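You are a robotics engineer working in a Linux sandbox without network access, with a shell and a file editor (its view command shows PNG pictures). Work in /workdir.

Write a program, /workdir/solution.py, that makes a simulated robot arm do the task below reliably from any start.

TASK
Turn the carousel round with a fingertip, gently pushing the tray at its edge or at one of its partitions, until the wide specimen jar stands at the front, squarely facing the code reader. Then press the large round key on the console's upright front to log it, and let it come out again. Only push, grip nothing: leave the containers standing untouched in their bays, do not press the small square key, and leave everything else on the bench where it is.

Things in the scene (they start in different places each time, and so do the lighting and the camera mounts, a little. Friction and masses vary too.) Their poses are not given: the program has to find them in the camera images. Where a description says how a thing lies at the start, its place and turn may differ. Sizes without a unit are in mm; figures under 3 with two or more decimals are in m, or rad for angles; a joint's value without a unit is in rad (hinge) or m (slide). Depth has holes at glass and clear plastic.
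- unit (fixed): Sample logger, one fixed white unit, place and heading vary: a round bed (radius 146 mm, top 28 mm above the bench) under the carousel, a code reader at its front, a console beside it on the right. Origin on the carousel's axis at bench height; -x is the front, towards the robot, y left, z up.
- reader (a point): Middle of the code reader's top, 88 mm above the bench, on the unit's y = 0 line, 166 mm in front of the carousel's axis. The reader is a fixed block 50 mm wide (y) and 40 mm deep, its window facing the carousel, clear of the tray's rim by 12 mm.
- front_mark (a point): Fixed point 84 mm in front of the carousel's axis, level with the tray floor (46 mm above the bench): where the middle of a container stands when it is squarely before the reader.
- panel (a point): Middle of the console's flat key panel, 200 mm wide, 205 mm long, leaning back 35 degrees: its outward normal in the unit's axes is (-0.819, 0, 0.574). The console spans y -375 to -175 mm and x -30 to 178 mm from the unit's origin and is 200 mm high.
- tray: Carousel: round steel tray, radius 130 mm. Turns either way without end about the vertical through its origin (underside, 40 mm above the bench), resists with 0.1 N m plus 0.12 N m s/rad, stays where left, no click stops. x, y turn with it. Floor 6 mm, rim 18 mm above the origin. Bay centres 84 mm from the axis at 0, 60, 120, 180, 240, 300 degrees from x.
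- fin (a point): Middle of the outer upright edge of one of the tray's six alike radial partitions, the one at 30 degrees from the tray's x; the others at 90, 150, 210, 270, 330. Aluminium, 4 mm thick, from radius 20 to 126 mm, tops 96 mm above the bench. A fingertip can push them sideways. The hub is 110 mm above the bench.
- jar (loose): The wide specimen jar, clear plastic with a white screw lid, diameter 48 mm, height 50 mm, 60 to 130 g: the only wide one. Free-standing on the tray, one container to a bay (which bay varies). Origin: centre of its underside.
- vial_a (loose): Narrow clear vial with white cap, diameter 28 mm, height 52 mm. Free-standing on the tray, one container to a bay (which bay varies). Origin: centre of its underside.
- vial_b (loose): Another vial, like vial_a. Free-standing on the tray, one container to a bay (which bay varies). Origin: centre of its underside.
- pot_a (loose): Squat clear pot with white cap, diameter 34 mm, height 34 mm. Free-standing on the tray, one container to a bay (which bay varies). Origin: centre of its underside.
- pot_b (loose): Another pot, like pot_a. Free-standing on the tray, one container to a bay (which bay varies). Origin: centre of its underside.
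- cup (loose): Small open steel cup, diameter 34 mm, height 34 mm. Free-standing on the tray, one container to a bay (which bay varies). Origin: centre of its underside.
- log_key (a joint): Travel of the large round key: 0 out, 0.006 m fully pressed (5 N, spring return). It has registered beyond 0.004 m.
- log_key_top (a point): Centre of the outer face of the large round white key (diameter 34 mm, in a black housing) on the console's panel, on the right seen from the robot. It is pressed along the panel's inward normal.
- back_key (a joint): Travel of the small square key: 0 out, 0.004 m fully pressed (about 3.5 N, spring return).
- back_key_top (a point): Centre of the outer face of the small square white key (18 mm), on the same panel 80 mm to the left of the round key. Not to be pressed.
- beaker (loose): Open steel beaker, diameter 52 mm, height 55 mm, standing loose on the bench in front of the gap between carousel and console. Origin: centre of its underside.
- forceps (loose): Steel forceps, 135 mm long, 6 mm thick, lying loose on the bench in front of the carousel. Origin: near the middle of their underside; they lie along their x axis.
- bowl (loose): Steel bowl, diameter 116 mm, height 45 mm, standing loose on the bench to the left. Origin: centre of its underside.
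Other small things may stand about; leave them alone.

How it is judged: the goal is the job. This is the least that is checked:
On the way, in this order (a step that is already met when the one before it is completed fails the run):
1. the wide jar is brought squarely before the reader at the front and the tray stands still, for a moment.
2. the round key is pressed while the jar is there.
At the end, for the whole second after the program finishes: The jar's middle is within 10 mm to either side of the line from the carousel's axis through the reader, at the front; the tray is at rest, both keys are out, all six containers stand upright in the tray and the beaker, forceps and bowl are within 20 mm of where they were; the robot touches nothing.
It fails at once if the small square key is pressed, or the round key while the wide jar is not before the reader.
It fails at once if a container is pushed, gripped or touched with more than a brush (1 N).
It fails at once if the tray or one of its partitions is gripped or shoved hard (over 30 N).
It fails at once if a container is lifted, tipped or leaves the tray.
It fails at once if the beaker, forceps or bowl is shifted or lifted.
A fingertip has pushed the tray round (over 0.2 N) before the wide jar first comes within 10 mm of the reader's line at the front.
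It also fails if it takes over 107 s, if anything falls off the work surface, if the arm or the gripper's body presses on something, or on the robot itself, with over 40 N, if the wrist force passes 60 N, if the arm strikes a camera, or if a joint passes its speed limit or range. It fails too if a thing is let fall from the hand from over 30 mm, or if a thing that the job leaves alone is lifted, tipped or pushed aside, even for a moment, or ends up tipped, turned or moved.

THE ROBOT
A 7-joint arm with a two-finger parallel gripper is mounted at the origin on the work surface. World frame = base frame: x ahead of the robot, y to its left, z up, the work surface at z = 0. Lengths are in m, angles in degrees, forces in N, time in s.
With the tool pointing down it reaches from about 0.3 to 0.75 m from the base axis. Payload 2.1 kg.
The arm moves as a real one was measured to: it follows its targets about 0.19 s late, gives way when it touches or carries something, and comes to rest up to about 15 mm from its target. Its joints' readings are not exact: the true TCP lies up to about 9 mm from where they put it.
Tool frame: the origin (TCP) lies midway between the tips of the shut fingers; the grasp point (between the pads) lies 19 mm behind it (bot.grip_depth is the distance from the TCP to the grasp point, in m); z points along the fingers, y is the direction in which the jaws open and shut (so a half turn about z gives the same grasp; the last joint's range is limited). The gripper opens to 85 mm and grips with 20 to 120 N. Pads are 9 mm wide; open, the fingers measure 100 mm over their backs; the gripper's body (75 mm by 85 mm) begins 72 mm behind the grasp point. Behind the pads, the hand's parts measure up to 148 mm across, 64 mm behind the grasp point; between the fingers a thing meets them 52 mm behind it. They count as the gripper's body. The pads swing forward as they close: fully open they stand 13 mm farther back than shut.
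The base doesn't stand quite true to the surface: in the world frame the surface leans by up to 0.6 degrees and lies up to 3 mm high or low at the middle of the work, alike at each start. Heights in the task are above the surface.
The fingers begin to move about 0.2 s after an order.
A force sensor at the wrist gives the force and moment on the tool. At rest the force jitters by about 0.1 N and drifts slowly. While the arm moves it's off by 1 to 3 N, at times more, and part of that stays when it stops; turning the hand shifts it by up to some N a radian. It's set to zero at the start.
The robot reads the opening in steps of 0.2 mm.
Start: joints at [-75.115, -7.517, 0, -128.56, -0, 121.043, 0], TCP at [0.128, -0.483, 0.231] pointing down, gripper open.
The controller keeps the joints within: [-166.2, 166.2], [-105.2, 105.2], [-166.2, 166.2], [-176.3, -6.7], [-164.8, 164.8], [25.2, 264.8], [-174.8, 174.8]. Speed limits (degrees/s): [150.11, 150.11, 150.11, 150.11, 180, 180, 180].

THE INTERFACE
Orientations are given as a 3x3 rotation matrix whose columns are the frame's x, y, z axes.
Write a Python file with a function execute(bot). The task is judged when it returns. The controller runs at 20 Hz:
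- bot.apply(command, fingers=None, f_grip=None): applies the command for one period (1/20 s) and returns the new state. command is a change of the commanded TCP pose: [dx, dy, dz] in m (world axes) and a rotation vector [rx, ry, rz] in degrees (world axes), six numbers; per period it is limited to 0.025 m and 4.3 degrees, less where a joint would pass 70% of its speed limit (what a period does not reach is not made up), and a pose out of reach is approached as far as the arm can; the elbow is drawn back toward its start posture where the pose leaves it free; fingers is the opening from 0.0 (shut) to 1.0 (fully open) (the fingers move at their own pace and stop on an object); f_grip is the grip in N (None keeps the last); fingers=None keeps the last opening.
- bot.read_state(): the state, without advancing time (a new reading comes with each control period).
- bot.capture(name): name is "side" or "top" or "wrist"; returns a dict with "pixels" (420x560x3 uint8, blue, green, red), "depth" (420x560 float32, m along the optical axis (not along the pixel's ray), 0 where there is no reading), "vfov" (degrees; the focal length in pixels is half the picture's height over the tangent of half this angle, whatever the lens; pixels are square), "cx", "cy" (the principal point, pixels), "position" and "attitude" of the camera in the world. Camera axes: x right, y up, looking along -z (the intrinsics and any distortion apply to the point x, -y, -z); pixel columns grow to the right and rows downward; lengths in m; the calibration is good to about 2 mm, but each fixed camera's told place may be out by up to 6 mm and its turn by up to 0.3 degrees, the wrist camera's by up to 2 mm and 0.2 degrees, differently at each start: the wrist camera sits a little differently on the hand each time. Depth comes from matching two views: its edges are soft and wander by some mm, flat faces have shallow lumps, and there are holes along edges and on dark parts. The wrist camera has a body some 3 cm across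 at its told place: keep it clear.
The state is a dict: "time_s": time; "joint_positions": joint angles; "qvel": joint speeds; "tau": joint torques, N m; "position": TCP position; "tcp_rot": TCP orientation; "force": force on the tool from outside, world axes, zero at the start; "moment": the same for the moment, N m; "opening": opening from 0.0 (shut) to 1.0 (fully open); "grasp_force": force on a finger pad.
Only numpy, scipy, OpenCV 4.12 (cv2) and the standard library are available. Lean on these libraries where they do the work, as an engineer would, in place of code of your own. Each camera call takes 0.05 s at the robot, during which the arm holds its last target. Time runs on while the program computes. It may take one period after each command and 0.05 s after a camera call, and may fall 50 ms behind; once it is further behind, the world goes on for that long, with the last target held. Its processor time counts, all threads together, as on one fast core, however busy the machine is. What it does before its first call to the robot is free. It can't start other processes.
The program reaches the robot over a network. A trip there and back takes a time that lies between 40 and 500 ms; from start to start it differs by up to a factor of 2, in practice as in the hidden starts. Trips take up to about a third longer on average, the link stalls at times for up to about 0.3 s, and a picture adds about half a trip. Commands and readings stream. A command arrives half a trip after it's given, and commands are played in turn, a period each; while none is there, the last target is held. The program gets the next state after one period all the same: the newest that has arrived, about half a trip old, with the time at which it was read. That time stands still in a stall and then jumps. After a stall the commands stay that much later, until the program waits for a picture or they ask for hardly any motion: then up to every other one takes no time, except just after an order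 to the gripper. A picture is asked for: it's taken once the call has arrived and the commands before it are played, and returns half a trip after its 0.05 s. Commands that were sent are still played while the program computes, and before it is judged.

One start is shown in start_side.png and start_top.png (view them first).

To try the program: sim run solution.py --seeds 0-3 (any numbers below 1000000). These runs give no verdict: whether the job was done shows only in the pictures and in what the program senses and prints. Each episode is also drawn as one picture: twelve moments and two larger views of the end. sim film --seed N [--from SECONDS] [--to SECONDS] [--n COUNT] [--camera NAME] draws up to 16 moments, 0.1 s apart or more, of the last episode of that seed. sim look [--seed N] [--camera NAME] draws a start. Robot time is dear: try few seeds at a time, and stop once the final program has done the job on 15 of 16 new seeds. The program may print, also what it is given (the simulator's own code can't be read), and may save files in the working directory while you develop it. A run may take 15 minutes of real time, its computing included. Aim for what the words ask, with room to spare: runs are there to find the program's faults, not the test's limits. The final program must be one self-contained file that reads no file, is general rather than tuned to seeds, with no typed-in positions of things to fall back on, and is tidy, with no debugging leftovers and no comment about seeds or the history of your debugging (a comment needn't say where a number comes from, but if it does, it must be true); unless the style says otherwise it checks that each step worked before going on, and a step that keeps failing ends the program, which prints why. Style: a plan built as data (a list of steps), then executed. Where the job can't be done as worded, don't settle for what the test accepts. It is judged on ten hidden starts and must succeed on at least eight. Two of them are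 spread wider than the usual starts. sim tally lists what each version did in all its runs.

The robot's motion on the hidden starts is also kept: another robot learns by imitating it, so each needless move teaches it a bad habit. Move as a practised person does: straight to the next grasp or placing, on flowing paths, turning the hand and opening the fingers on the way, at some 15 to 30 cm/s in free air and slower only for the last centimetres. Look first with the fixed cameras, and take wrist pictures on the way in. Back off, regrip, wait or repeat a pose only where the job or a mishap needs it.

View /workdir/start_side.png

View /workdir/start_top.png

```bash
cd /workdir; ls -la; sim --help; sim run --help; sim look --help; sim film --help; nproc; python3 -c "import matplotlib; print(1)"
```

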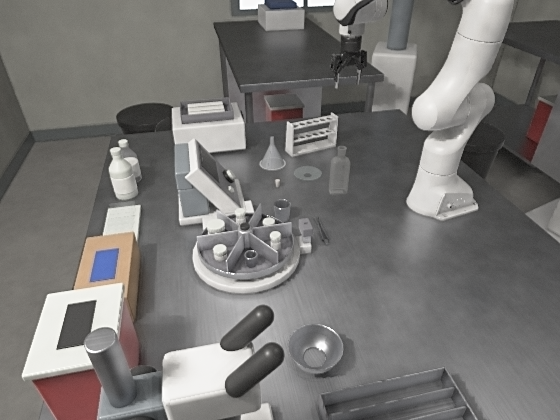

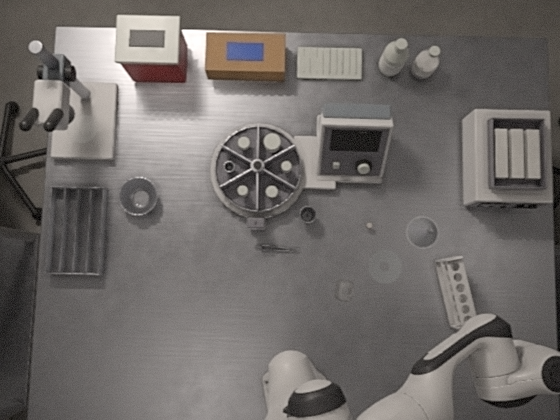

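```text
total 656
drwxr-xr-x  3 agent agent   4096 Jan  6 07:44 .
drwxr-xr-x 23 root  root    4096 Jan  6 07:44 ..
drwxr-xr-x  2 agent agent   4096 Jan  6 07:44 pics
-rw-r--r--  1 agent agent 307372 Jan  1  1970 start_side.png
-rw-r--r--  1 agent agent 344586 Jan  1  1970 start_top.png
usage: sim [-h] {run,look,film,tally} ...

positional arguments:
  {run,look,film,tally}

options:
  -h, --help            show this help message and exit
usage: sim run [-h] [--seeds SEEDS] [--film] program

positional arguments:
  program

options:
  -h, --help     show this help message and exit
  --seeds SEEDS
  --film
usage: sim look [-h] [--seed SEED] [--camera CAMERA]

options:
  -h, --help       show this help message and exit
  --seed SEED
  --camera CAMERA
usage: sim film [-h] [--seed SEED] [--from START] [--to STOP] [--n N]
                [--camera CAMERA]

options:
  -h, --help       show this help message and exit
  --seed SEED
  --from START
  --to STOP
  --n N
  --camera CAMERA
4
Traceback (most recent call last):
  File "<string>", line 1, in <module>
    import matplotlib; print(1)
    ^^^^^^^^^^^^^^^^^
ModuleNotFoundError: No module named 'matplotlib'
```

```bash
cd /workdir; mkdir -p data; cat > grab.py <<'E'
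import numpy as np, pickle, time, os
def execute(bot):
    s=bot.read_state(); print(s, bot.grip_depth, [a for a in dir(bot) if not a.startswith('_')])
    d={'s':s}
    for n in ('top','side','wrist','top'):
        c=bot.capture(n); d[n if n not in d else n+'2']=c
        print(n,bot.read_state()['time_s'],{k:v for k,v in c.items() if k not in('pixels','depth')})
    pickle.dump(d,open('data/g_%d.pkl'%(time.time()*1000),'wb'))
E
time sim run grab.py --seeds 0-5; ls data pics; sim tally
```

```text
seed 0: ran (3.58 s)
  peaks (forces smoothed over 0.04 s; joint_speed as a share of its limit): {'wrist_N': 0.05, 'joint_speed': 0.0}
  printed:
    {'time_s': 0.0, 'joint_positions': array([-7.51149974e+01, -7.32790472e+00,  1.43126388e-03, -1.28546858e+02,
            5.31795461e-07,  1.21038705e+02,  4.20736484e-04]), 'qvel': array([-0.16027627, -0.05997265, -0.13060197,  0.00767395,  0.08306175,
            0.22432466, -0.0039489 ]), 'tau': array([ -0.28045283, -26.78771886,  -0.41402145,  23.40836655,
             0.67109355,   2.46107093,   0.07329035]), 'position': array([ 0.12838387, -0.4829639 ,  0.22976276]), 'tcp_rot': array([[ 2.56895394e-01, -9.66438875e-01, -8.11270705e-04],
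           [-9.66434095e-01, -2.56896675e-01,  3.03951861e-03],
           [-3.14592169e-03,  3.20133870e-06, -9.99995052e-01]]), 'force': array([0., 0., 0.]), 'moment': array([-0.00397239, -0.00256949, -0.0059751 ]), 'grasp_force': 0.0, 'opening': 1.0004683840749415} 0.0187 ['PlanningError', 'apply', 'capture', 'grip_depth', 'read_state']
    top 0.3917 {'vfov': 41.01608141152039, 'cx': 275.17293760649096, 'cy': 209.48964433142646, 'position': array([0.29845083, 0.03999745, 1.67020875]), 'attitude': array([[-7.33631047e-03,  9.92275522e-01, -1.23836449e-01],
           [-9.99972354e-01, -7.42998114e-03, -2.94588306e-04],
           [-1.21241525e-03,  1.23830864e-01,  9.92302599e-01]])}
    side 0.9583 {'vfov': 53.72817465713471, 'cx': 282.35843943943814, 'cy': 213.7641540616139, 'position': array([0.70253179, 0.96112815, 0.73989233]), 'attitude': array([[-0.97723148, -0.11257129,  0.17985087],
           [ 0.21198251, -0.55419009,  0.80494519],
           [ 0.00905785,  0.82474302,  0.56543515]])}
    wrist 1.5333 {'vfov': 61.621581531194934, 'cx': 287.2290177501154, 'cy': 206.20141829775287, 'position': array([ 0.09844509, -0.40397901,  0.40266139]), 'attitude': array([[ 9.66424731e-01, -2.45404684e-01, -7.61562844e-02],
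           [ 2.56948931e-01,  9.23801923e-01,  2.83843715e-01],
           [ 6.96744598e-04, -2.93881862e-01,  9.55841496e-01]])}
    top 2.1167 {'vfov': 41.01608141152039, 'cx': 275.17293760649096, 'cy': 209.48964433142646, 'position': array([0.29845083, 0.03999745, 1.67020875]), 'attitude': array([[-7.33631047e-03,  9.92275522e-01, -1.23836449e-01],
           [-9.99972354e-01, -7.42998114e-03, -2.94588306e-04],
           [-1.21241525e-03,  1.23830864e-01,  9.92302599e-01]])}
seed 1: ran (2.74 s)
  peaks (forces smoothed over 0.04 s; joint_speed as a share of its limit): {'wrist_N': 0.05, 'joint_speed': 0.0}
  printed:
    {'time_s': 0.0, 'joint_positions': array([-7.51147246e+01, -7.32765468e+00,  1.05077928e-03, -1.28547130e+02,
            7.76026992e-05,  1.21039427e+02, -1.18530408e-04]), 'qvel': array([-0.13766164, -0.00253961,  0.16444969,  0.14146094,  0.10247429,
            0.10693712,  0.04035727]), 'tau': array([ -0.27579532, -26.75306254,  -0.39736089,  23.44962102,
             0.70196496,   2.47438138,   0.07274773]), 'position': array([ 0.12838368, -0.48296528,  0.22975951]), 'tcp_rot': array([[ 2.56902062e-01, -9.66437105e-01, -8.08435711e-04],
           [-9.66432334e-01, -2.56903334e-01,  3.03665959e-03],
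           [-3.14243033e-03,  1.17430160e-06, -9.99995063e-01]]), 'force': array([0., 0., 0.]), 'moment': array([ 0.00589629, -0.01349043,  0.00399128]), 'grasp_force': 0.0, 'opening': 1.0004683840749415} 0.0187 ['PlanningError', 'apply', 'capture', 'grip_depth', 'read_state']
    top 0.2667 {'vfov': 41.01608141152039, 'cx': 275.17293760649096, 'cy': 209.48964433142646, 'position': array([0.28075293, 0.05052745, 1.69112863]), 'attitude': array([[-0.02000465,  0.99128153, -0.13023344],
           [-0.99977783, -0.02069903, -0.0039802 ],
           [-0.00664121,  0.13012488,  0.99147537]])}
    side 0.6167 {'vfov': 53.72817465713471, 'cx': 282.35843943943814, 'cy': 213.7641540616139, 'position': array([0.70196657, 0.9754278 , 0.75433513]), 'attitude': array([[-0.97043937, -0.15875895,  0.18177739],
           [ 0.23983978, -0.550393  ,  0.79971522],
           [-0.02691295,  0.81967258,  0.57219975]])}
    wrist 0.975 {'vfov': 61.621581531194934, 'cx': 287.2290177501154, 'cy': 206.20141829775287, 'position': array([ 0.09844749, -0.40397858,  0.40266128]), 'attitude': array([[ 9.66424783e-01, -2.45404467e-01, -7.61563243e-02],
           [ 2.56948735e-01,  9.23802049e-01,  2.83843482e-01],
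           [ 6.96909789e-04, -2.93881647e-01,  9.55841562e-01]])}
    top 1.3417 {'vfov': 41.01608141152039, 'cx': 275.17293760649096, 'cy': 209.48964433142646, 'position': array([0.28075293, 0.05052745, 1.69112863]), 'attitude': array([[-0.02000465,  0.99128153, -0.13023344],
           [-0.99977783, -0.02069903, -0.0039802 ],
           [-0.00664121,  0.13012488,  0.99147537]])}
seed 2: ran (2.87 s)
  peaks (forces smoothed over 0.04 s; joint_speed as a share of its limit): {'wrist_N': 0.05, 'joint_speed': 0.0}
  printed:
    {'time_s': 0.0, 'joint_positions': array([-7.51143573e+01, -7.32764534e+00,  1.22625200e-03, -1.28546884e+02,
           -2.19228953e-04,  1.21039646e+02,  6.32939453e-05]), 'qvel': array([ 0.09077697,  0.05916358,  0.09015436, -0.10507023,  0.08338334,
            0.02802792, -0.00744727]), 'tau': array([ -0.28107805, -26.78487311,  -0.44915751,  23.40798853,
             0.68058801,   2.463423  ,   0.03580406]), 'position': array([ 0.12838791, -0.48296722,  0.22976173]), 'tcp_rot': array([[ 2.56910712e-01, -9.66434803e-01, -8.11088571e-04],
           [-9.66430060e-01, -2.56911992e-01,  3.02772518e-03],
           [-3.13447737e-03,  6.00534543e-06, -9.99995087e-01]]), 'force': array([0., 0., 0.]), 'moment': array([ 0.00148496,  0.00774713, -0.00421938]), 'grasp_force': 0.0, 'opening': 1.0004683840749415} 0.0187 ['PlanningError', 'apply', 'capture', 'grip_depth', 'read_state']
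    top 0.275 {'vfov': 41.01608141152039, 'cx': 275.17293760649096, 'cy': 209.48964433142646, 'position': array([0.29213316, 0.06747185, 1.69657665]), 'attitude': array([[ 0.01437956,  0.99164147, -0.12822018],
           [-0.9997415 ,  0.01651722,  0.01562404],
           [ 0.01761129,  0.12796237,  0.99162265]])}
    side 0.6667 {'vfov': 53.72817465713471, 'cx': 282.35843943943814, 'cy': 213.7641540616139, 'position': array([0.69804125, 0.97931497, 0.77606473]), 'attitude': array([[-0.98025766, -0.11893638,  0.15795271],
           [ 0.19765576, -0.56840495,  0.79865388],
           [-0.0052079 ,  0.81410684,  0.58069176]])}
    wrist 1.0667 {'vfov': 61.621581531194934, 'cx': 287.2290177501154, 'cy': 206.20141829775287, 'position': array([ 0.09845023, -0.40397664,  0.40266129]), 'attitude': array([[ 9.66424761e-01, -2.45404563e-01, -7.61562937e-02],
           [ 2.56948818e-01,  9.23801962e-01,  2.83843691e-01],
           [ 6.96796700e-04, -2.93881841e-01,  9.55841503e-01]])}
    top 1.4417 {'vfov': 41.01608141152039, 'cx': 275.17293760649096, 'cy': 209.48964433142646, 'position': array([0.29213316, 0.06747185, 1.69657665]), 'attitude': array([[ 0.01437956,  0.99164147, -0.12822018],
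           [-0.9997415 ,  0.01651722,  0.01562404],
           [ 0.01761129,  0.12796237,  0.99162265]])}
seed 3: ran (3.57 s)
  peaks (forces smoothed over 0.04 s; joint_speed as a share of its limit): {'wrist_N': 0.05, 'joint_speed': 0.0}
  printed:
    {'time_s': 0.0, 'joint_positions': array([-7.51146219e+01, -7.32769444e+00,  9.53751793e-04, -1.28546915e+02,
            4.44801891e-04,  1.21039283e+02,  1.49324763e-04]), 'qvel': array([ 0.01005218,  0.08968546, -0.03304317, -0.06906301,  0.00845882,
           -0.10454739, -0.02761472]), 'tau': array([ -0.24589285, -26.77007366,  -0.43106382,  23.37633855,
             0.67968701,   2.4835384 ,   0.07998065]), 'position': array([ 0.12838529, -0.48296581,  0.22976136]), 'tcp_rot': array([[ 2.56894460e-01, -9.66439130e-01, -8.02422199e-04],
           [-9.66434361e-01, -2.56895713e-01,  3.03625135e-03],
           [-3.14049094e-03, -4.50776690e-06, -9.99995069e-01]]), 'force': array([0., 0., 0.]), 'moment': array([-0.00392424, -0.0054554 , -0.00834225]), 'grasp_force': 0.0, 'opening': 1.0004683840749415} 0.0187 ['PlanningError', 'apply', 'capture', 'grip_depth', 'read_state']
    top 0.4 {'vfov': 41.01608141152039, 'cx': 275.17293760649096, 'cy': 209.48964433142646, 'position': array([0.30515417, 0.05067167, 1.697572  ]), 'attitude': array([[ 0.02337722,  0.99414939, -0.10545372],
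           [-0.99970882,  0.0226152 , -0.00841621],
           [-0.00598211,  0.10561976,  0.9943886 ]])}
    side 0.95 {'vfov': 53.72817465713471, 'cx': 282.35843943943814, 'cy': 213.7641540616139, 'position': array([0.6820725 , 0.98498122, 0.74044924]), 'attitude': array([[-0.977812  , -0.11580548,  0.17456456],
           [ 0.20947174, -0.53136673,  0.82083554],
           [-0.00229945,  0.83918918,  0.54383474]])}
    wrist 1.525 {'vfov': 61.621581531194934, 'cx': 287.2290177501154, 'cy': 206.20141829775287, 'position': array([ 0.09844672, -0.40397889,  0.40266132]), 'attitude': array([[ 9.66424810e-01, -2.45404340e-01, -7.61563957e-02],
           [ 2.56948635e-01,  9.23802015e-01,  2.83843681e-01],
           [ 6.96960542e-04, -2.93881858e-01,  9.55841497e-01]])}
    top 2.1 {'vfov': 41.01608141152039, 'cx': 275.17293760649096, 'cy': 209.48964433142646, 'position': array([0.30515417, 0.05067167, 1.697572  ]), 'attitude': array([[ 0.02337722,  0.99414939, -0.10545372],
           [-0.99970882,  0.0226152 , -0.00841621],
           [-0.00598211,  0.10561976,  0.9943886 ]])}
seed 4: ran (3.12 s)
  peaks (forces smoothed over 0.04 s; joint_speed as a share of its limit): {'wrist_N': 0.05, 'joint_speed': 0.0}
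  printed:
    {'time_s': 0.0, 'joint_positions': array([-7.51146603e+01, -7.32764320e+00,  1.14920968e-03, -1.28546696e+02,
            1.34514756e-04,  1.21039265e+02, -4.42730089e-04]), 'qvel': array([-0.0503404 , -0.06459972, -0.07352213,  0.0441469 ,  0.06777153,
           -0.04142926, -0.02801569]), 'tau': array([ -0.26864103, -26.81292064,  -0.44372837,  23.4143441 ,
             0.66392142,   2.50904735,   0.02740857]), 'position': array([ 0.12838583, -0.48296716,  0.22976263]), 'tcp_rot': array([[ 2.56909770e-01, -9.66435057e-01, -8.06667526e-04],
           [-9.66430300e-01, -2.56911036e-01,  3.03243332e-03],
           [-3.13789166e-03,  5.26193113e-07, -9.99995077e-01]]), 'force': array([0., 0., 0.]), 'moment': array([ 0.01549504, -0.01112918,  0.0166399 ]), 'grasp_force': 0.0, 'opening': 1.0004683840749415} 0.0187 ['PlanningError', 'apply', 'capture', 'grip_depth', 'read_state']
    top 0.3167 {'vfov': 41.01608141152039, 'cx': 275.17293760649096, 'cy': 209.48964433142646, 'position': array([0.2817781 , 0.03741769, 1.69450043]), 'attitude': array([[ 0.0120842 ,  0.99116251, -0.13210165],
           [-0.99985783,  0.01042371, -0.01325411],
           [-0.01175999,  0.13224303,  0.99114756]])}
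    side 0.7583 {'vfov': 53.72817465713471, 'cx': 282.35843943943814, 'cy': 213.7641540616139, 'position': array([0.71746643, 0.94825511, 0.76896518]), 'attitude': array([[-0.96589989, -0.15055352,  0.21064433],
           [ 0.25890906, -0.55575677,  0.79000033],
           [-0.00187032,  0.81759895,  0.57578508]])}
    wrist 1.2167 {'vfov': 61.621581531194934, 'cx': 287.2290177501154, 'cy': 206.20141829775287, 'position': array([ 0.09844751, -0.40397885,  0.40266128]), 'attitude': array([[ 9.66424808e-01, -2.45404362e-01, -7.61563440e-02],
           [ 2.56948641e-01,  9.23802020e-01,  2.83843662e-01],
           [ 6.96911555e-04, -2.93881826e-01,  9.55841507e-01]])}
    top 1.675 {'vfov': 41.01608141152039, 'cx': 275.17293760649096, 'cy': 209.48964433142646, 'position': array([0.2817781 , 0.03741769, 1.69450043]), 'attitude': array([[ 0.0120842 ,  0.99116251, -0.13210165],
           [-0.99985783,  0.01042371, -0.01325411],
           [-0.01175999,  0.13224303,  0.99114756]])}
seed 5: ran (3.11 s)
  peaks (forces smoothed over 0.04 s; joint_speed as a share of its limit): {'wrist_N': 0.05, 'joint_speed': 0.0}
  printed:
    {'time_s': 0.0, 'joint_positions': array([-7.51146014e+01, -7.32793249e+00,  1.07826819e-03, -1.28547331e+02,
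            1.86343010e-04,  1.21038922e+02, -5.25363976e-04]), 'qvel': array([-0.08148025, -0.1330103 ,  0.04450346,  0.00526315,  0.07662626,
           -0.2054991 , -0.11767931]), 'tau': array([ -0.25418596, -26.82133806,  -0.4119653 ,  23.36038645,
             0.65766761,   2.45481616,   0.08743308]), 'position': array([ 0.12838439, -0.48296133,  0.22975956]), 'tcp_rot': array([[ 2.56910510e-01, -9.66434859e-01, -8.08851755e-04],
           [-9.66430064e-01, -2.56911783e-01,  3.04428377e-03],
           [-3.14990550e-03, -4.09841494e-07, -9.99995039e-01]]), 'force': array([0., 0., 0.]), 'moment': array([-0.00130951,  0.00350514,  0.00561878]), 'grasp_force': 0.0, 'opening': 1.0004683840749415} 0.0187 ['PlanningError', 'apply', 'capture', 'grip_depth', 'read_state']
    top 0.3083 {'vfov': 41.01608141152039, 'cx': 275.17293760649096, 'cy': 209.48964433142646, 'position': array([0.2907874 , 0.06238855, 1.68230573]), 'attitude': array([[-0.01625493,  0.99256861, -0.12059572],
           [-0.99982188, -0.01497858,  0.01148274],
           [ 0.00959106,  0.12076089,  0.99263529]])}
    side 0.775 {'vfov': 53.72817465713471, 'cx': 282.35843943943814, 'cy': 213.7641540616139, 'position': array([0.68494266, 0.97210593, 0.75961809]), 'attitude': array([[-0.97312298, -0.15280151,  0.1722886 ],
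           [ 0.2282605 , -0.54100483,  0.809451  ],
           [-0.03047637,  0.82702205,  0.56134278]])}
    wrist 1.2083 {'vfov': 61.621581531194934, 'cx': 287.2290177501154, 'cy': 206.20141829775287, 'position': array([ 0.09844873, -0.40397702,  0.4026614 ]), 'attitude': array([[ 9.66424773e-01, -2.45404482e-01, -7.61564052e-02],
           [ 2.56948773e-01,  9.23801907e-01,  2.83843909e-01],
           [ 6.96864905e-04, -2.93882080e-01,  9.55841429e-01]])}
    top 1.6667 {'vfov': 41.01608141152039, 'cx': 275.17293760649096, 'cy': 209.48964433142646, 'position': array([0.2907874 , 0.06238855, 1.68230573]), 'attitude': array([[-0.01625493,  0.99256861, -0.12059572],
           [-0.99982188, -0.01497858,  0.01148274],
           [ 0.00959106,  0.12076089,  0.99263529]])}
6 run
data:
g_1799221617794.pkl
g_1799221617886.pkl
g_1799221618603.pkl
g_1799221618610.pkl
g_1799221623383.pkl
g_1799221623406.pkl

pics:
version 1, grab.py: 6 runs, on seeds 0-5; peak wrist force 0 N, highest fall 0 mm, largest shift of a thing to be left alone 0 mm
The program as it stands hasn't run.

real	0m11.720s
user	0m0.026s
sys	0m0.000s
```

```bash
cd /workdir; cat > viz.py <<'E'
import numpy as np, pickle, glob, cv2
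def cloud(c):
    D=c['depth'];f=210/np.tan(np.radians(c['vfov'])/2)
    v,u=np.mgrid[:420,:560]
    P=np.stack([(u-c['cx'])/f*D,-(v-c['cy'])/f*D,-D],-1)
    return P@c['attitude'].T+c['position']
if __name__=='__main__':
  rows=[];rs=[]
  for f in sorted(glob.glob('data/g_*.pkl')):
    d=pickle.load(open(f,'rb'));c=d['top'];P=cloud(c)
    h=cv2.applyColorMap(np.clip((P[...,2]+.02)/.2*255,0,255).astype('u1'),cv2.COLORMAP_TURBO);h[c['depth']==0]=0
    sl=np.s_[80:290,170:430]
    rows.append(np.vstack([cv2.resize(x[sl],None,fx=2.4,fy=2.4,interpolation=cv2.INTER_CUBIC) for x in (c['pixels'],h)]))
    c=d['side'];P=cloud(c)
    h=cv2.applyColorMap(np.clip((P[...,2]+.02)/.2*255,0,255).astype('u1'),cv2.COLORMAP_TURBO);h[c['depth']==0]=0
    sl=np.s_[120:330,130:390]
    rs.append(np.vstack([cv2.resize(x[sl],None,fx=2.4,fy=2.4,interpolation=cv2.INTER_CUBIC) for x in (c['pixels'],h)]))
  cv2.imwrite('a.png',np.hstack(rows[:3]));cv2.imwrite('b.png',np.hstack(rows[3:]));cv2.imwrite('c.png',np.hstack(rs[:3]))
  cv2.imwrite('d.png',d['wrist']['pixels'])
E
python3 viz.py
```

View /workdir/a.png

View /workdir/b.png

View /workdir/c.png

View /workdir/d.png

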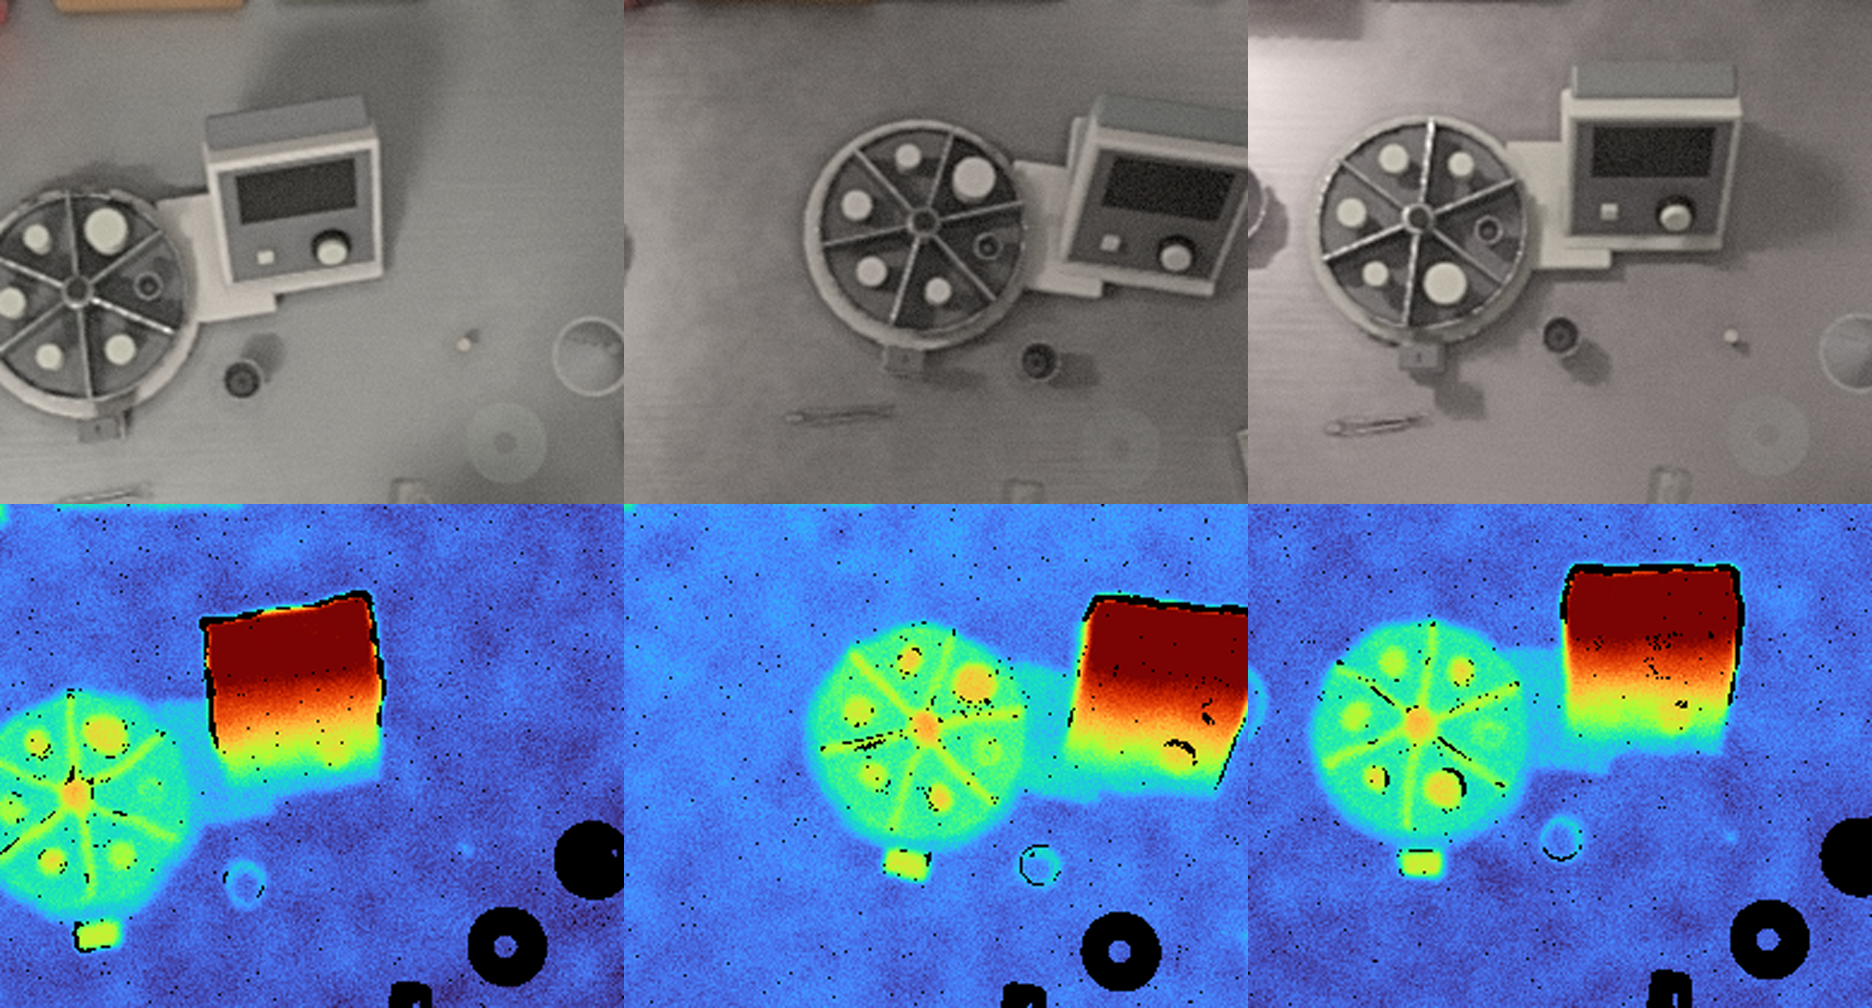

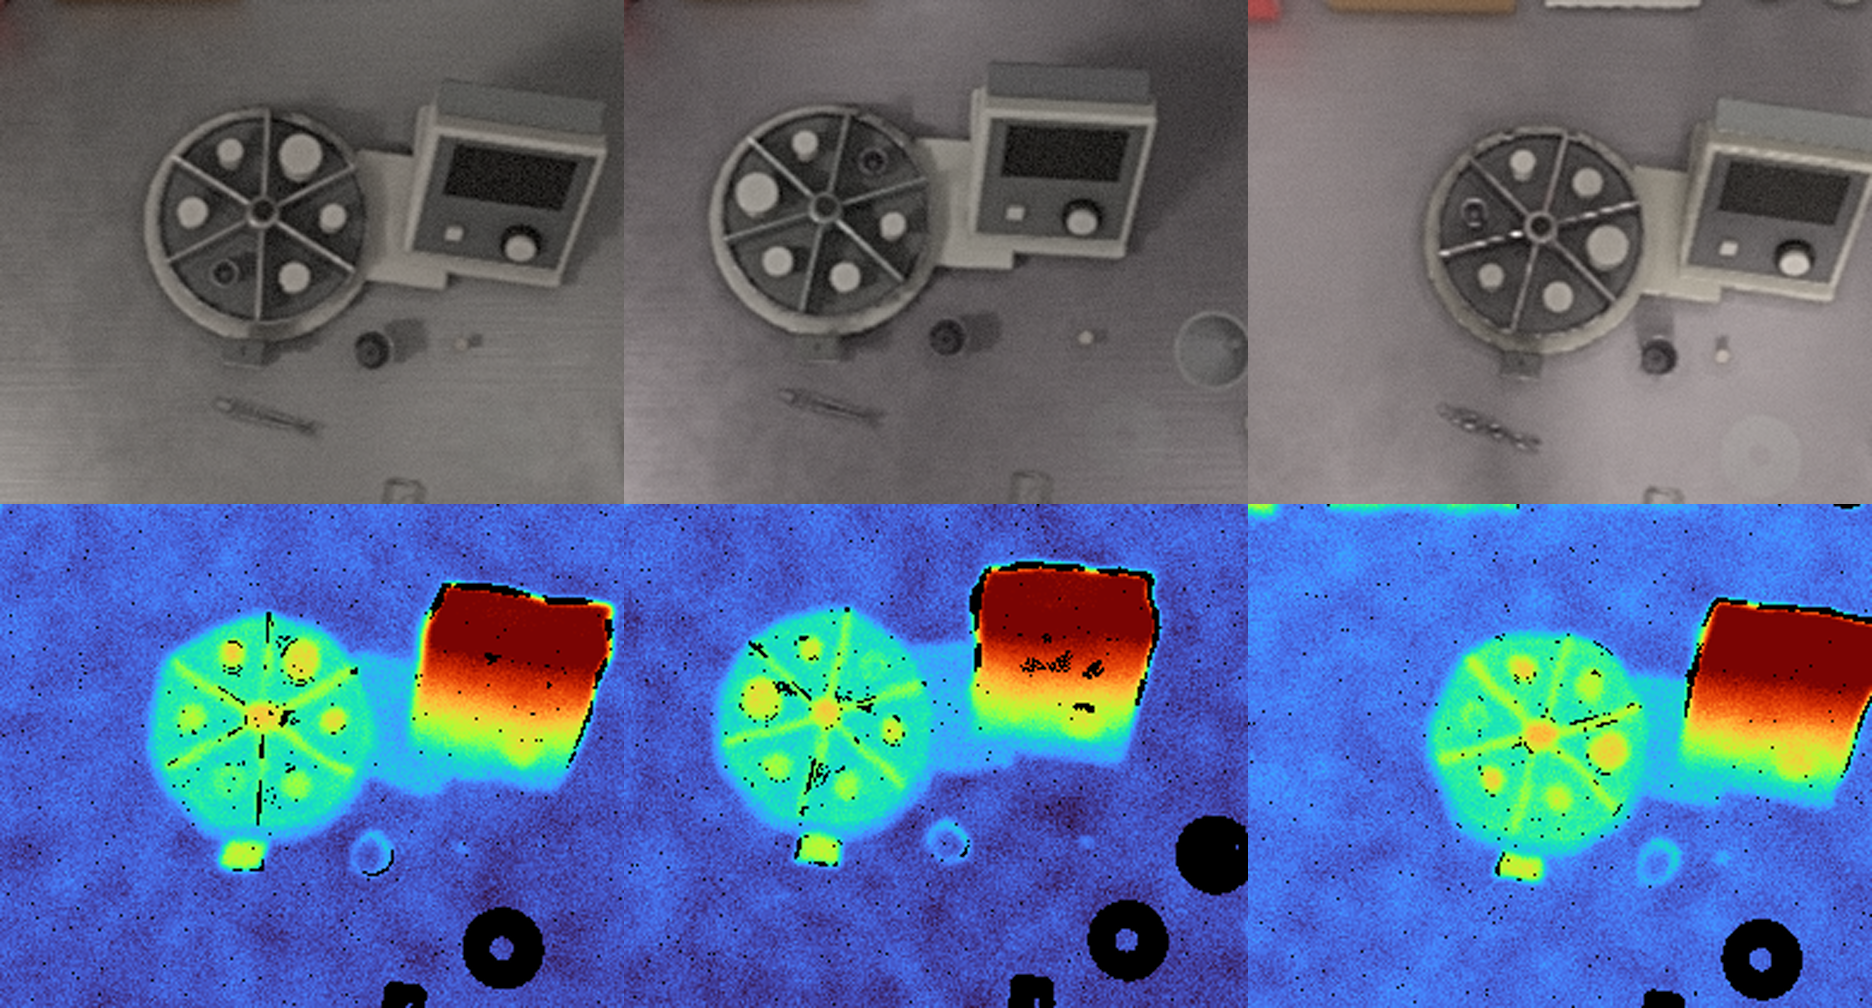

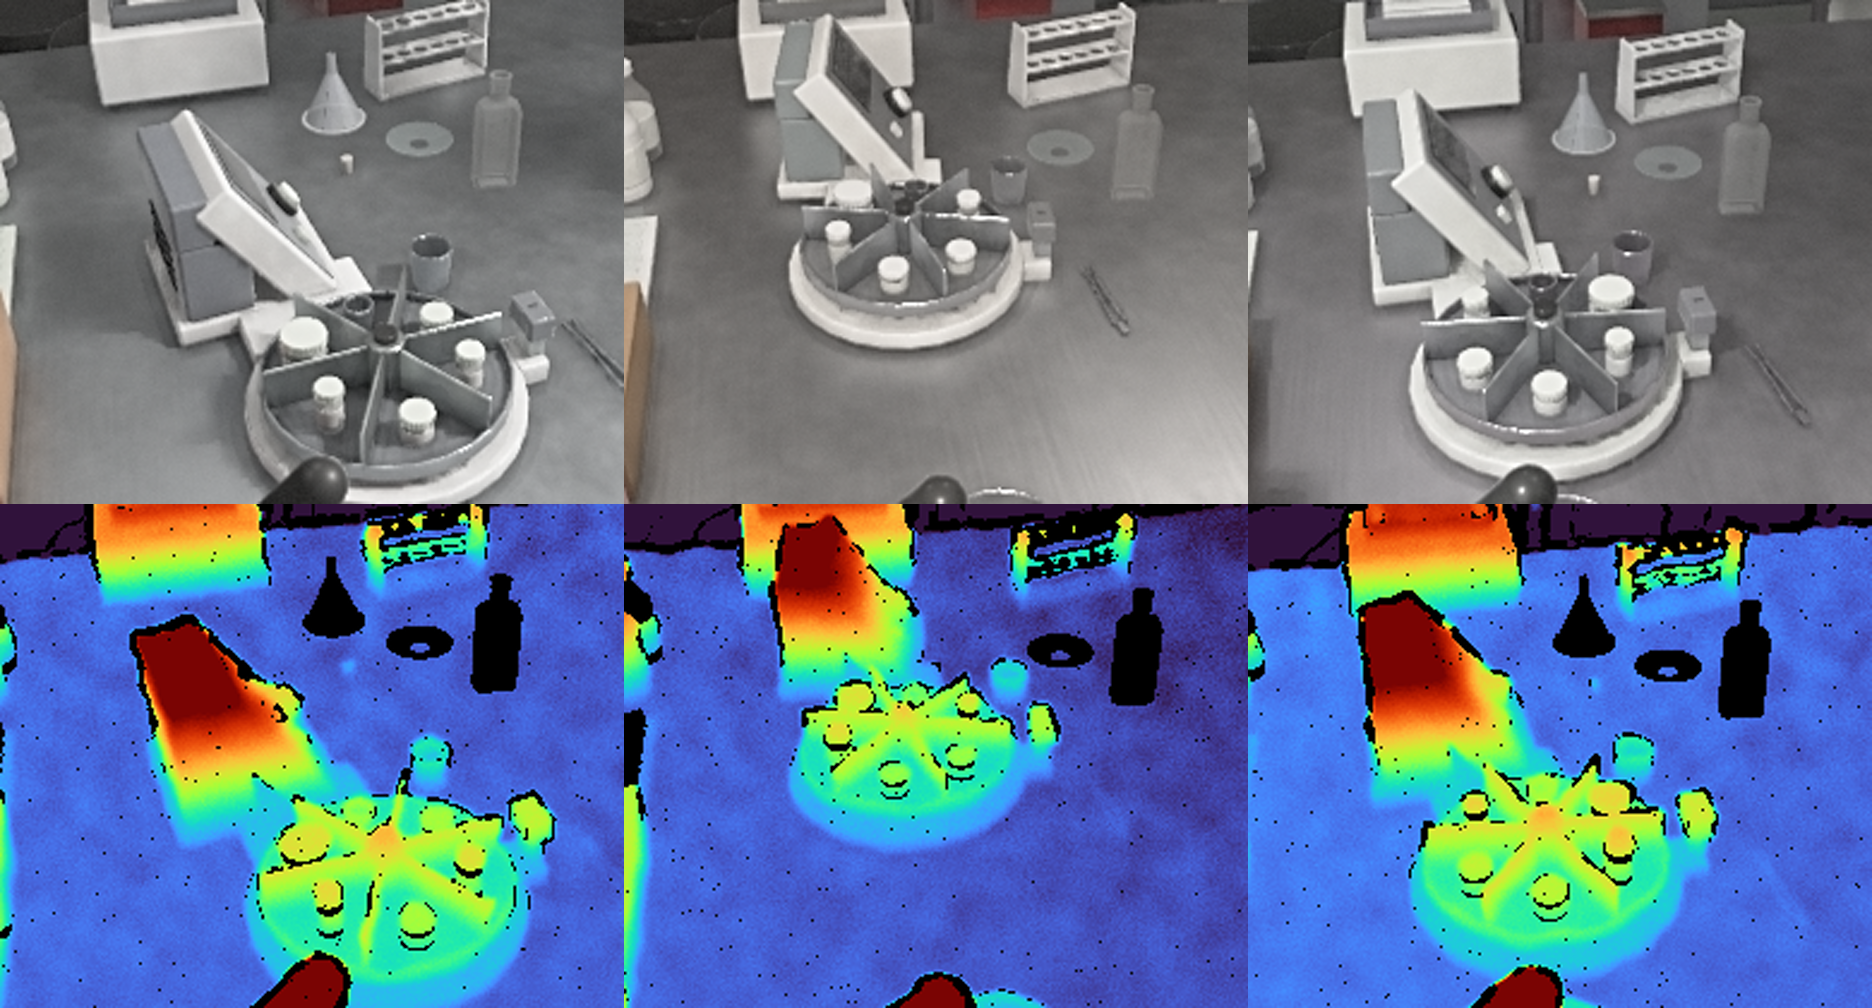

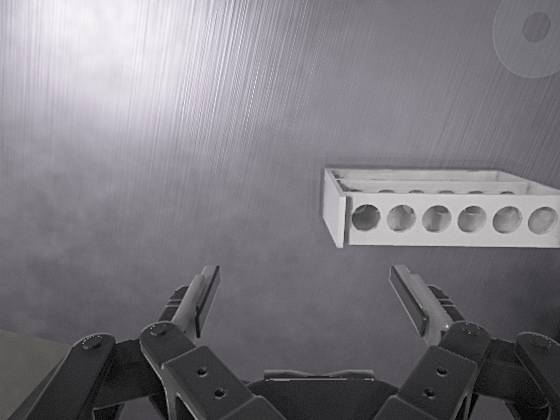

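```bash
cd /workdir; cat > p1.py <<'E'
import numpy as np, pickle, glob, cv2, time
from scipy import ndimage, optimize
class View:
    def __init__(s,c):
        s.c=c; s.gray=cv2.cvtColor(c['pixels'],cv2.COLOR_BGR2GRAY).astype('f4'); s.f=210/np.tan(np.radians(c['vfov'])/2)
        D=c['depth'];v,u=np.mgrid[:420,:560]
        s.P=np.stack([(u-c['cx'])/s.f*D,-(v-c['cy'])/s.f*D,-D],-1)@c['attitude'].T+c['position']; s.ok=D>0
    def px(s,p):
        q=(p-s.c['position'])@s.c['attitude']
        return s.c['cx']-s.f*q[...,0]/q[...,2], s.c['cy']+s.f*q[...,1]/q[...,2]
    def ray(s,u,v): return s.c['attitude']@np.array([(u-s.c['cx'])/s.f,-(v-s.c['cy'])/s.f,-1])
    def samp(s,p,img=None):
        u,v=s.px(p); return cv2.remap(s.gray if img is None else img,u.astype('f4'),v.astype('f4'),cv2.INTER_CUBIC)
def coarse(V):
    P=V.P[V.ok]; P=P[(P[:,0]>.15)&(P[:,0]<.95)&(abs(P[:,1])<.6)]
    A=np.c_[P[:,:2],np.ones(len(P))]; m=abs(P[:,2])<.025
    for t in(.01,.006,.006):
        k=np.linalg.lstsq(A[m],P[m,2],rcond=None)[0]; h=P[:,2]-A@k; m=abs(h)<t
    ij=((P[:,:2]-[.15,-.6])/.005).astype(int); n=np.zeros((161,241),'f4'); S=n.copy()
    np.add.at(n,tuple(ij.T),1);np.add.at(S,tuple(ij.T),h); H=S/np.maximum(n,1)
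    g=np.hypot(*np.mgrid[-36:37,-36:37])*.005
    a=cv2.filter2D(((H>.035)&(H<.115)).astype('f4'),-1,((g<.13)/(g<.13).sum()).astype('f4'),borderType=0)
    r=(g>.135)&(g<.175)
    b=cv2.filter2D(((H<.035)&(n>0)).astype('f4'),-1,(r/r.sum()).astype('f4'),borderType=0)
    i=np.unravel_index((a+b).argmax(),a.shape)
    return (np.array(i)+.5)*.005+[.15,-.6],k,P,h,(a+b).max()
if __name__=='__main__':
  ims=[]
  for f in sorted(glob.glob('data/g_*.pkl')):
    d=pickle.load(open(f,'rb'));V=View(d['top']);t=time.time()
    c,k,P,h,sc=coarse(V)
    q=P[:,:2]-c;r=np.hypot(*q.T)
    m=(r>.14)&(r<.2)&(h>.06)&(h<.11)&(q[:,0]<-.09)
    rd=q[m].mean(0);hd=np.arctan2(-rd[1],-rd[0])
    Rz=np.array([[np.cos(hd),-np.sin(hd),0],[np.sin(hd),np.cos(hd),0],[0,0,1]])
    U=np.c_[q,h]@Rz
    m=(abs(U[:,1]+.275)<.08)&(U[:,2]>.06)&(U[:,2]<.17)&(U[:,0]>-.05)&(U[:,0]<.11)
    A=np.c_[U[:,:2],np.ones(len(U))]
    for _ in range(4):
        kk=np.linalg.lstsq(A[m],U[m,2],rcond=None)[0];m&=abs(A@kk-U[:,2])<.008
    print(c,k.round(4),round(sc,2),'hd',np.degrees(hd).round(1),np.hypot(*rd).round(4),'panel',kk.round(3),np.degrees(np.arctan2(kk[1],kk[0])).round(1),time.time()-t)
    gx,gy=np.mgrid[.22:-.22:-.001,.17:-.43:-.001]
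    G=np.stack([gx,gy,0*gx+.096],-1)@Rz.T+[*c,0]
    ims.append(V.samp(G,d['top']['pixels']))
    S=View(d['side'])
  cv2.imwrite('a.png',np.vstack([np.hstack(ims[:3]),np.hstack(ims[3:])]))
  # bottle height
  d=pickle.load(open(sorted(glob.glob('data/g_*.pkl'))[0],'rb'));S=View(d['side'])
  for nm,(b,t) in dict(bottle=((497,178),(500,72)),funnel=((333,118),(331,53)),rack=((425,85),(425,10))).items():
    r=S.ray(130+b[0]/2.4,120+b[1]/2.4);o=S.c['position'];p=o-r*o[2]/r[2]
    r=S.ray(130+t[0]/2.4,120+t[1]/2.4);print(nm,p,(o+r*np.hypot(*(p-o)[:2])/np.hypot(*r[:2])))
E
python3 p1.py
```

View /workdir/a.png

```text
[0.5225 0.2675] [ 0.0095  0.0077 -0.003 ] 1.9 hd 7.5 0.1708 panel [ 1.348 -0.037  0.053] -1.6 0.0357968807220459
[ 0.6125 -0.0125] [0.0135 0.0025 0.0033] 1.9 hd -6.5 0.1709 panel [1.327e+00 1.000e-03 7.300e-02] 0.0 0.032820701599121094
[0.5875 0.1675] [ 0.0101 -0.0016 -0.0015] 1.92 hd 3.0 0.1707 panel [ 1.325 -0.086  0.05 ] -3.7 0.03254342079162598
[0.6175 0.0275] [ 0.0099  0.0032 -0.0051] 1.89 hd -8.7 0.1686 panel [ 1.322 -0.055  0.051] -2.4 0.03372764587402344
[0.6125 0.1025] [ 0.0102  0.0032 -0.007 ] 1.9 hd -3.9 0.1652 panel [ 1.317 -0.008  0.067] -0.4 0.03249621391296387
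[0.5975 0.0125] [0.0083 0.0028 0.0028] 1.9 hd -8.1 0.1643 panel [1.307 0.02  0.066] 0.9 0.03177213668823242
bottle [ 0.256138   -0.14001261  0.        ] [ 0.25987953 -0.14150078  0.16470889]
funnel [ 0.44122544 -0.37791254  0.        ] [ 0.4392032  -0.37752136  0.11092975]
rack [ 0.27087014 -0.4443658   0.        ] [ 0.27177606 -0.44464055  0.13148403]
```

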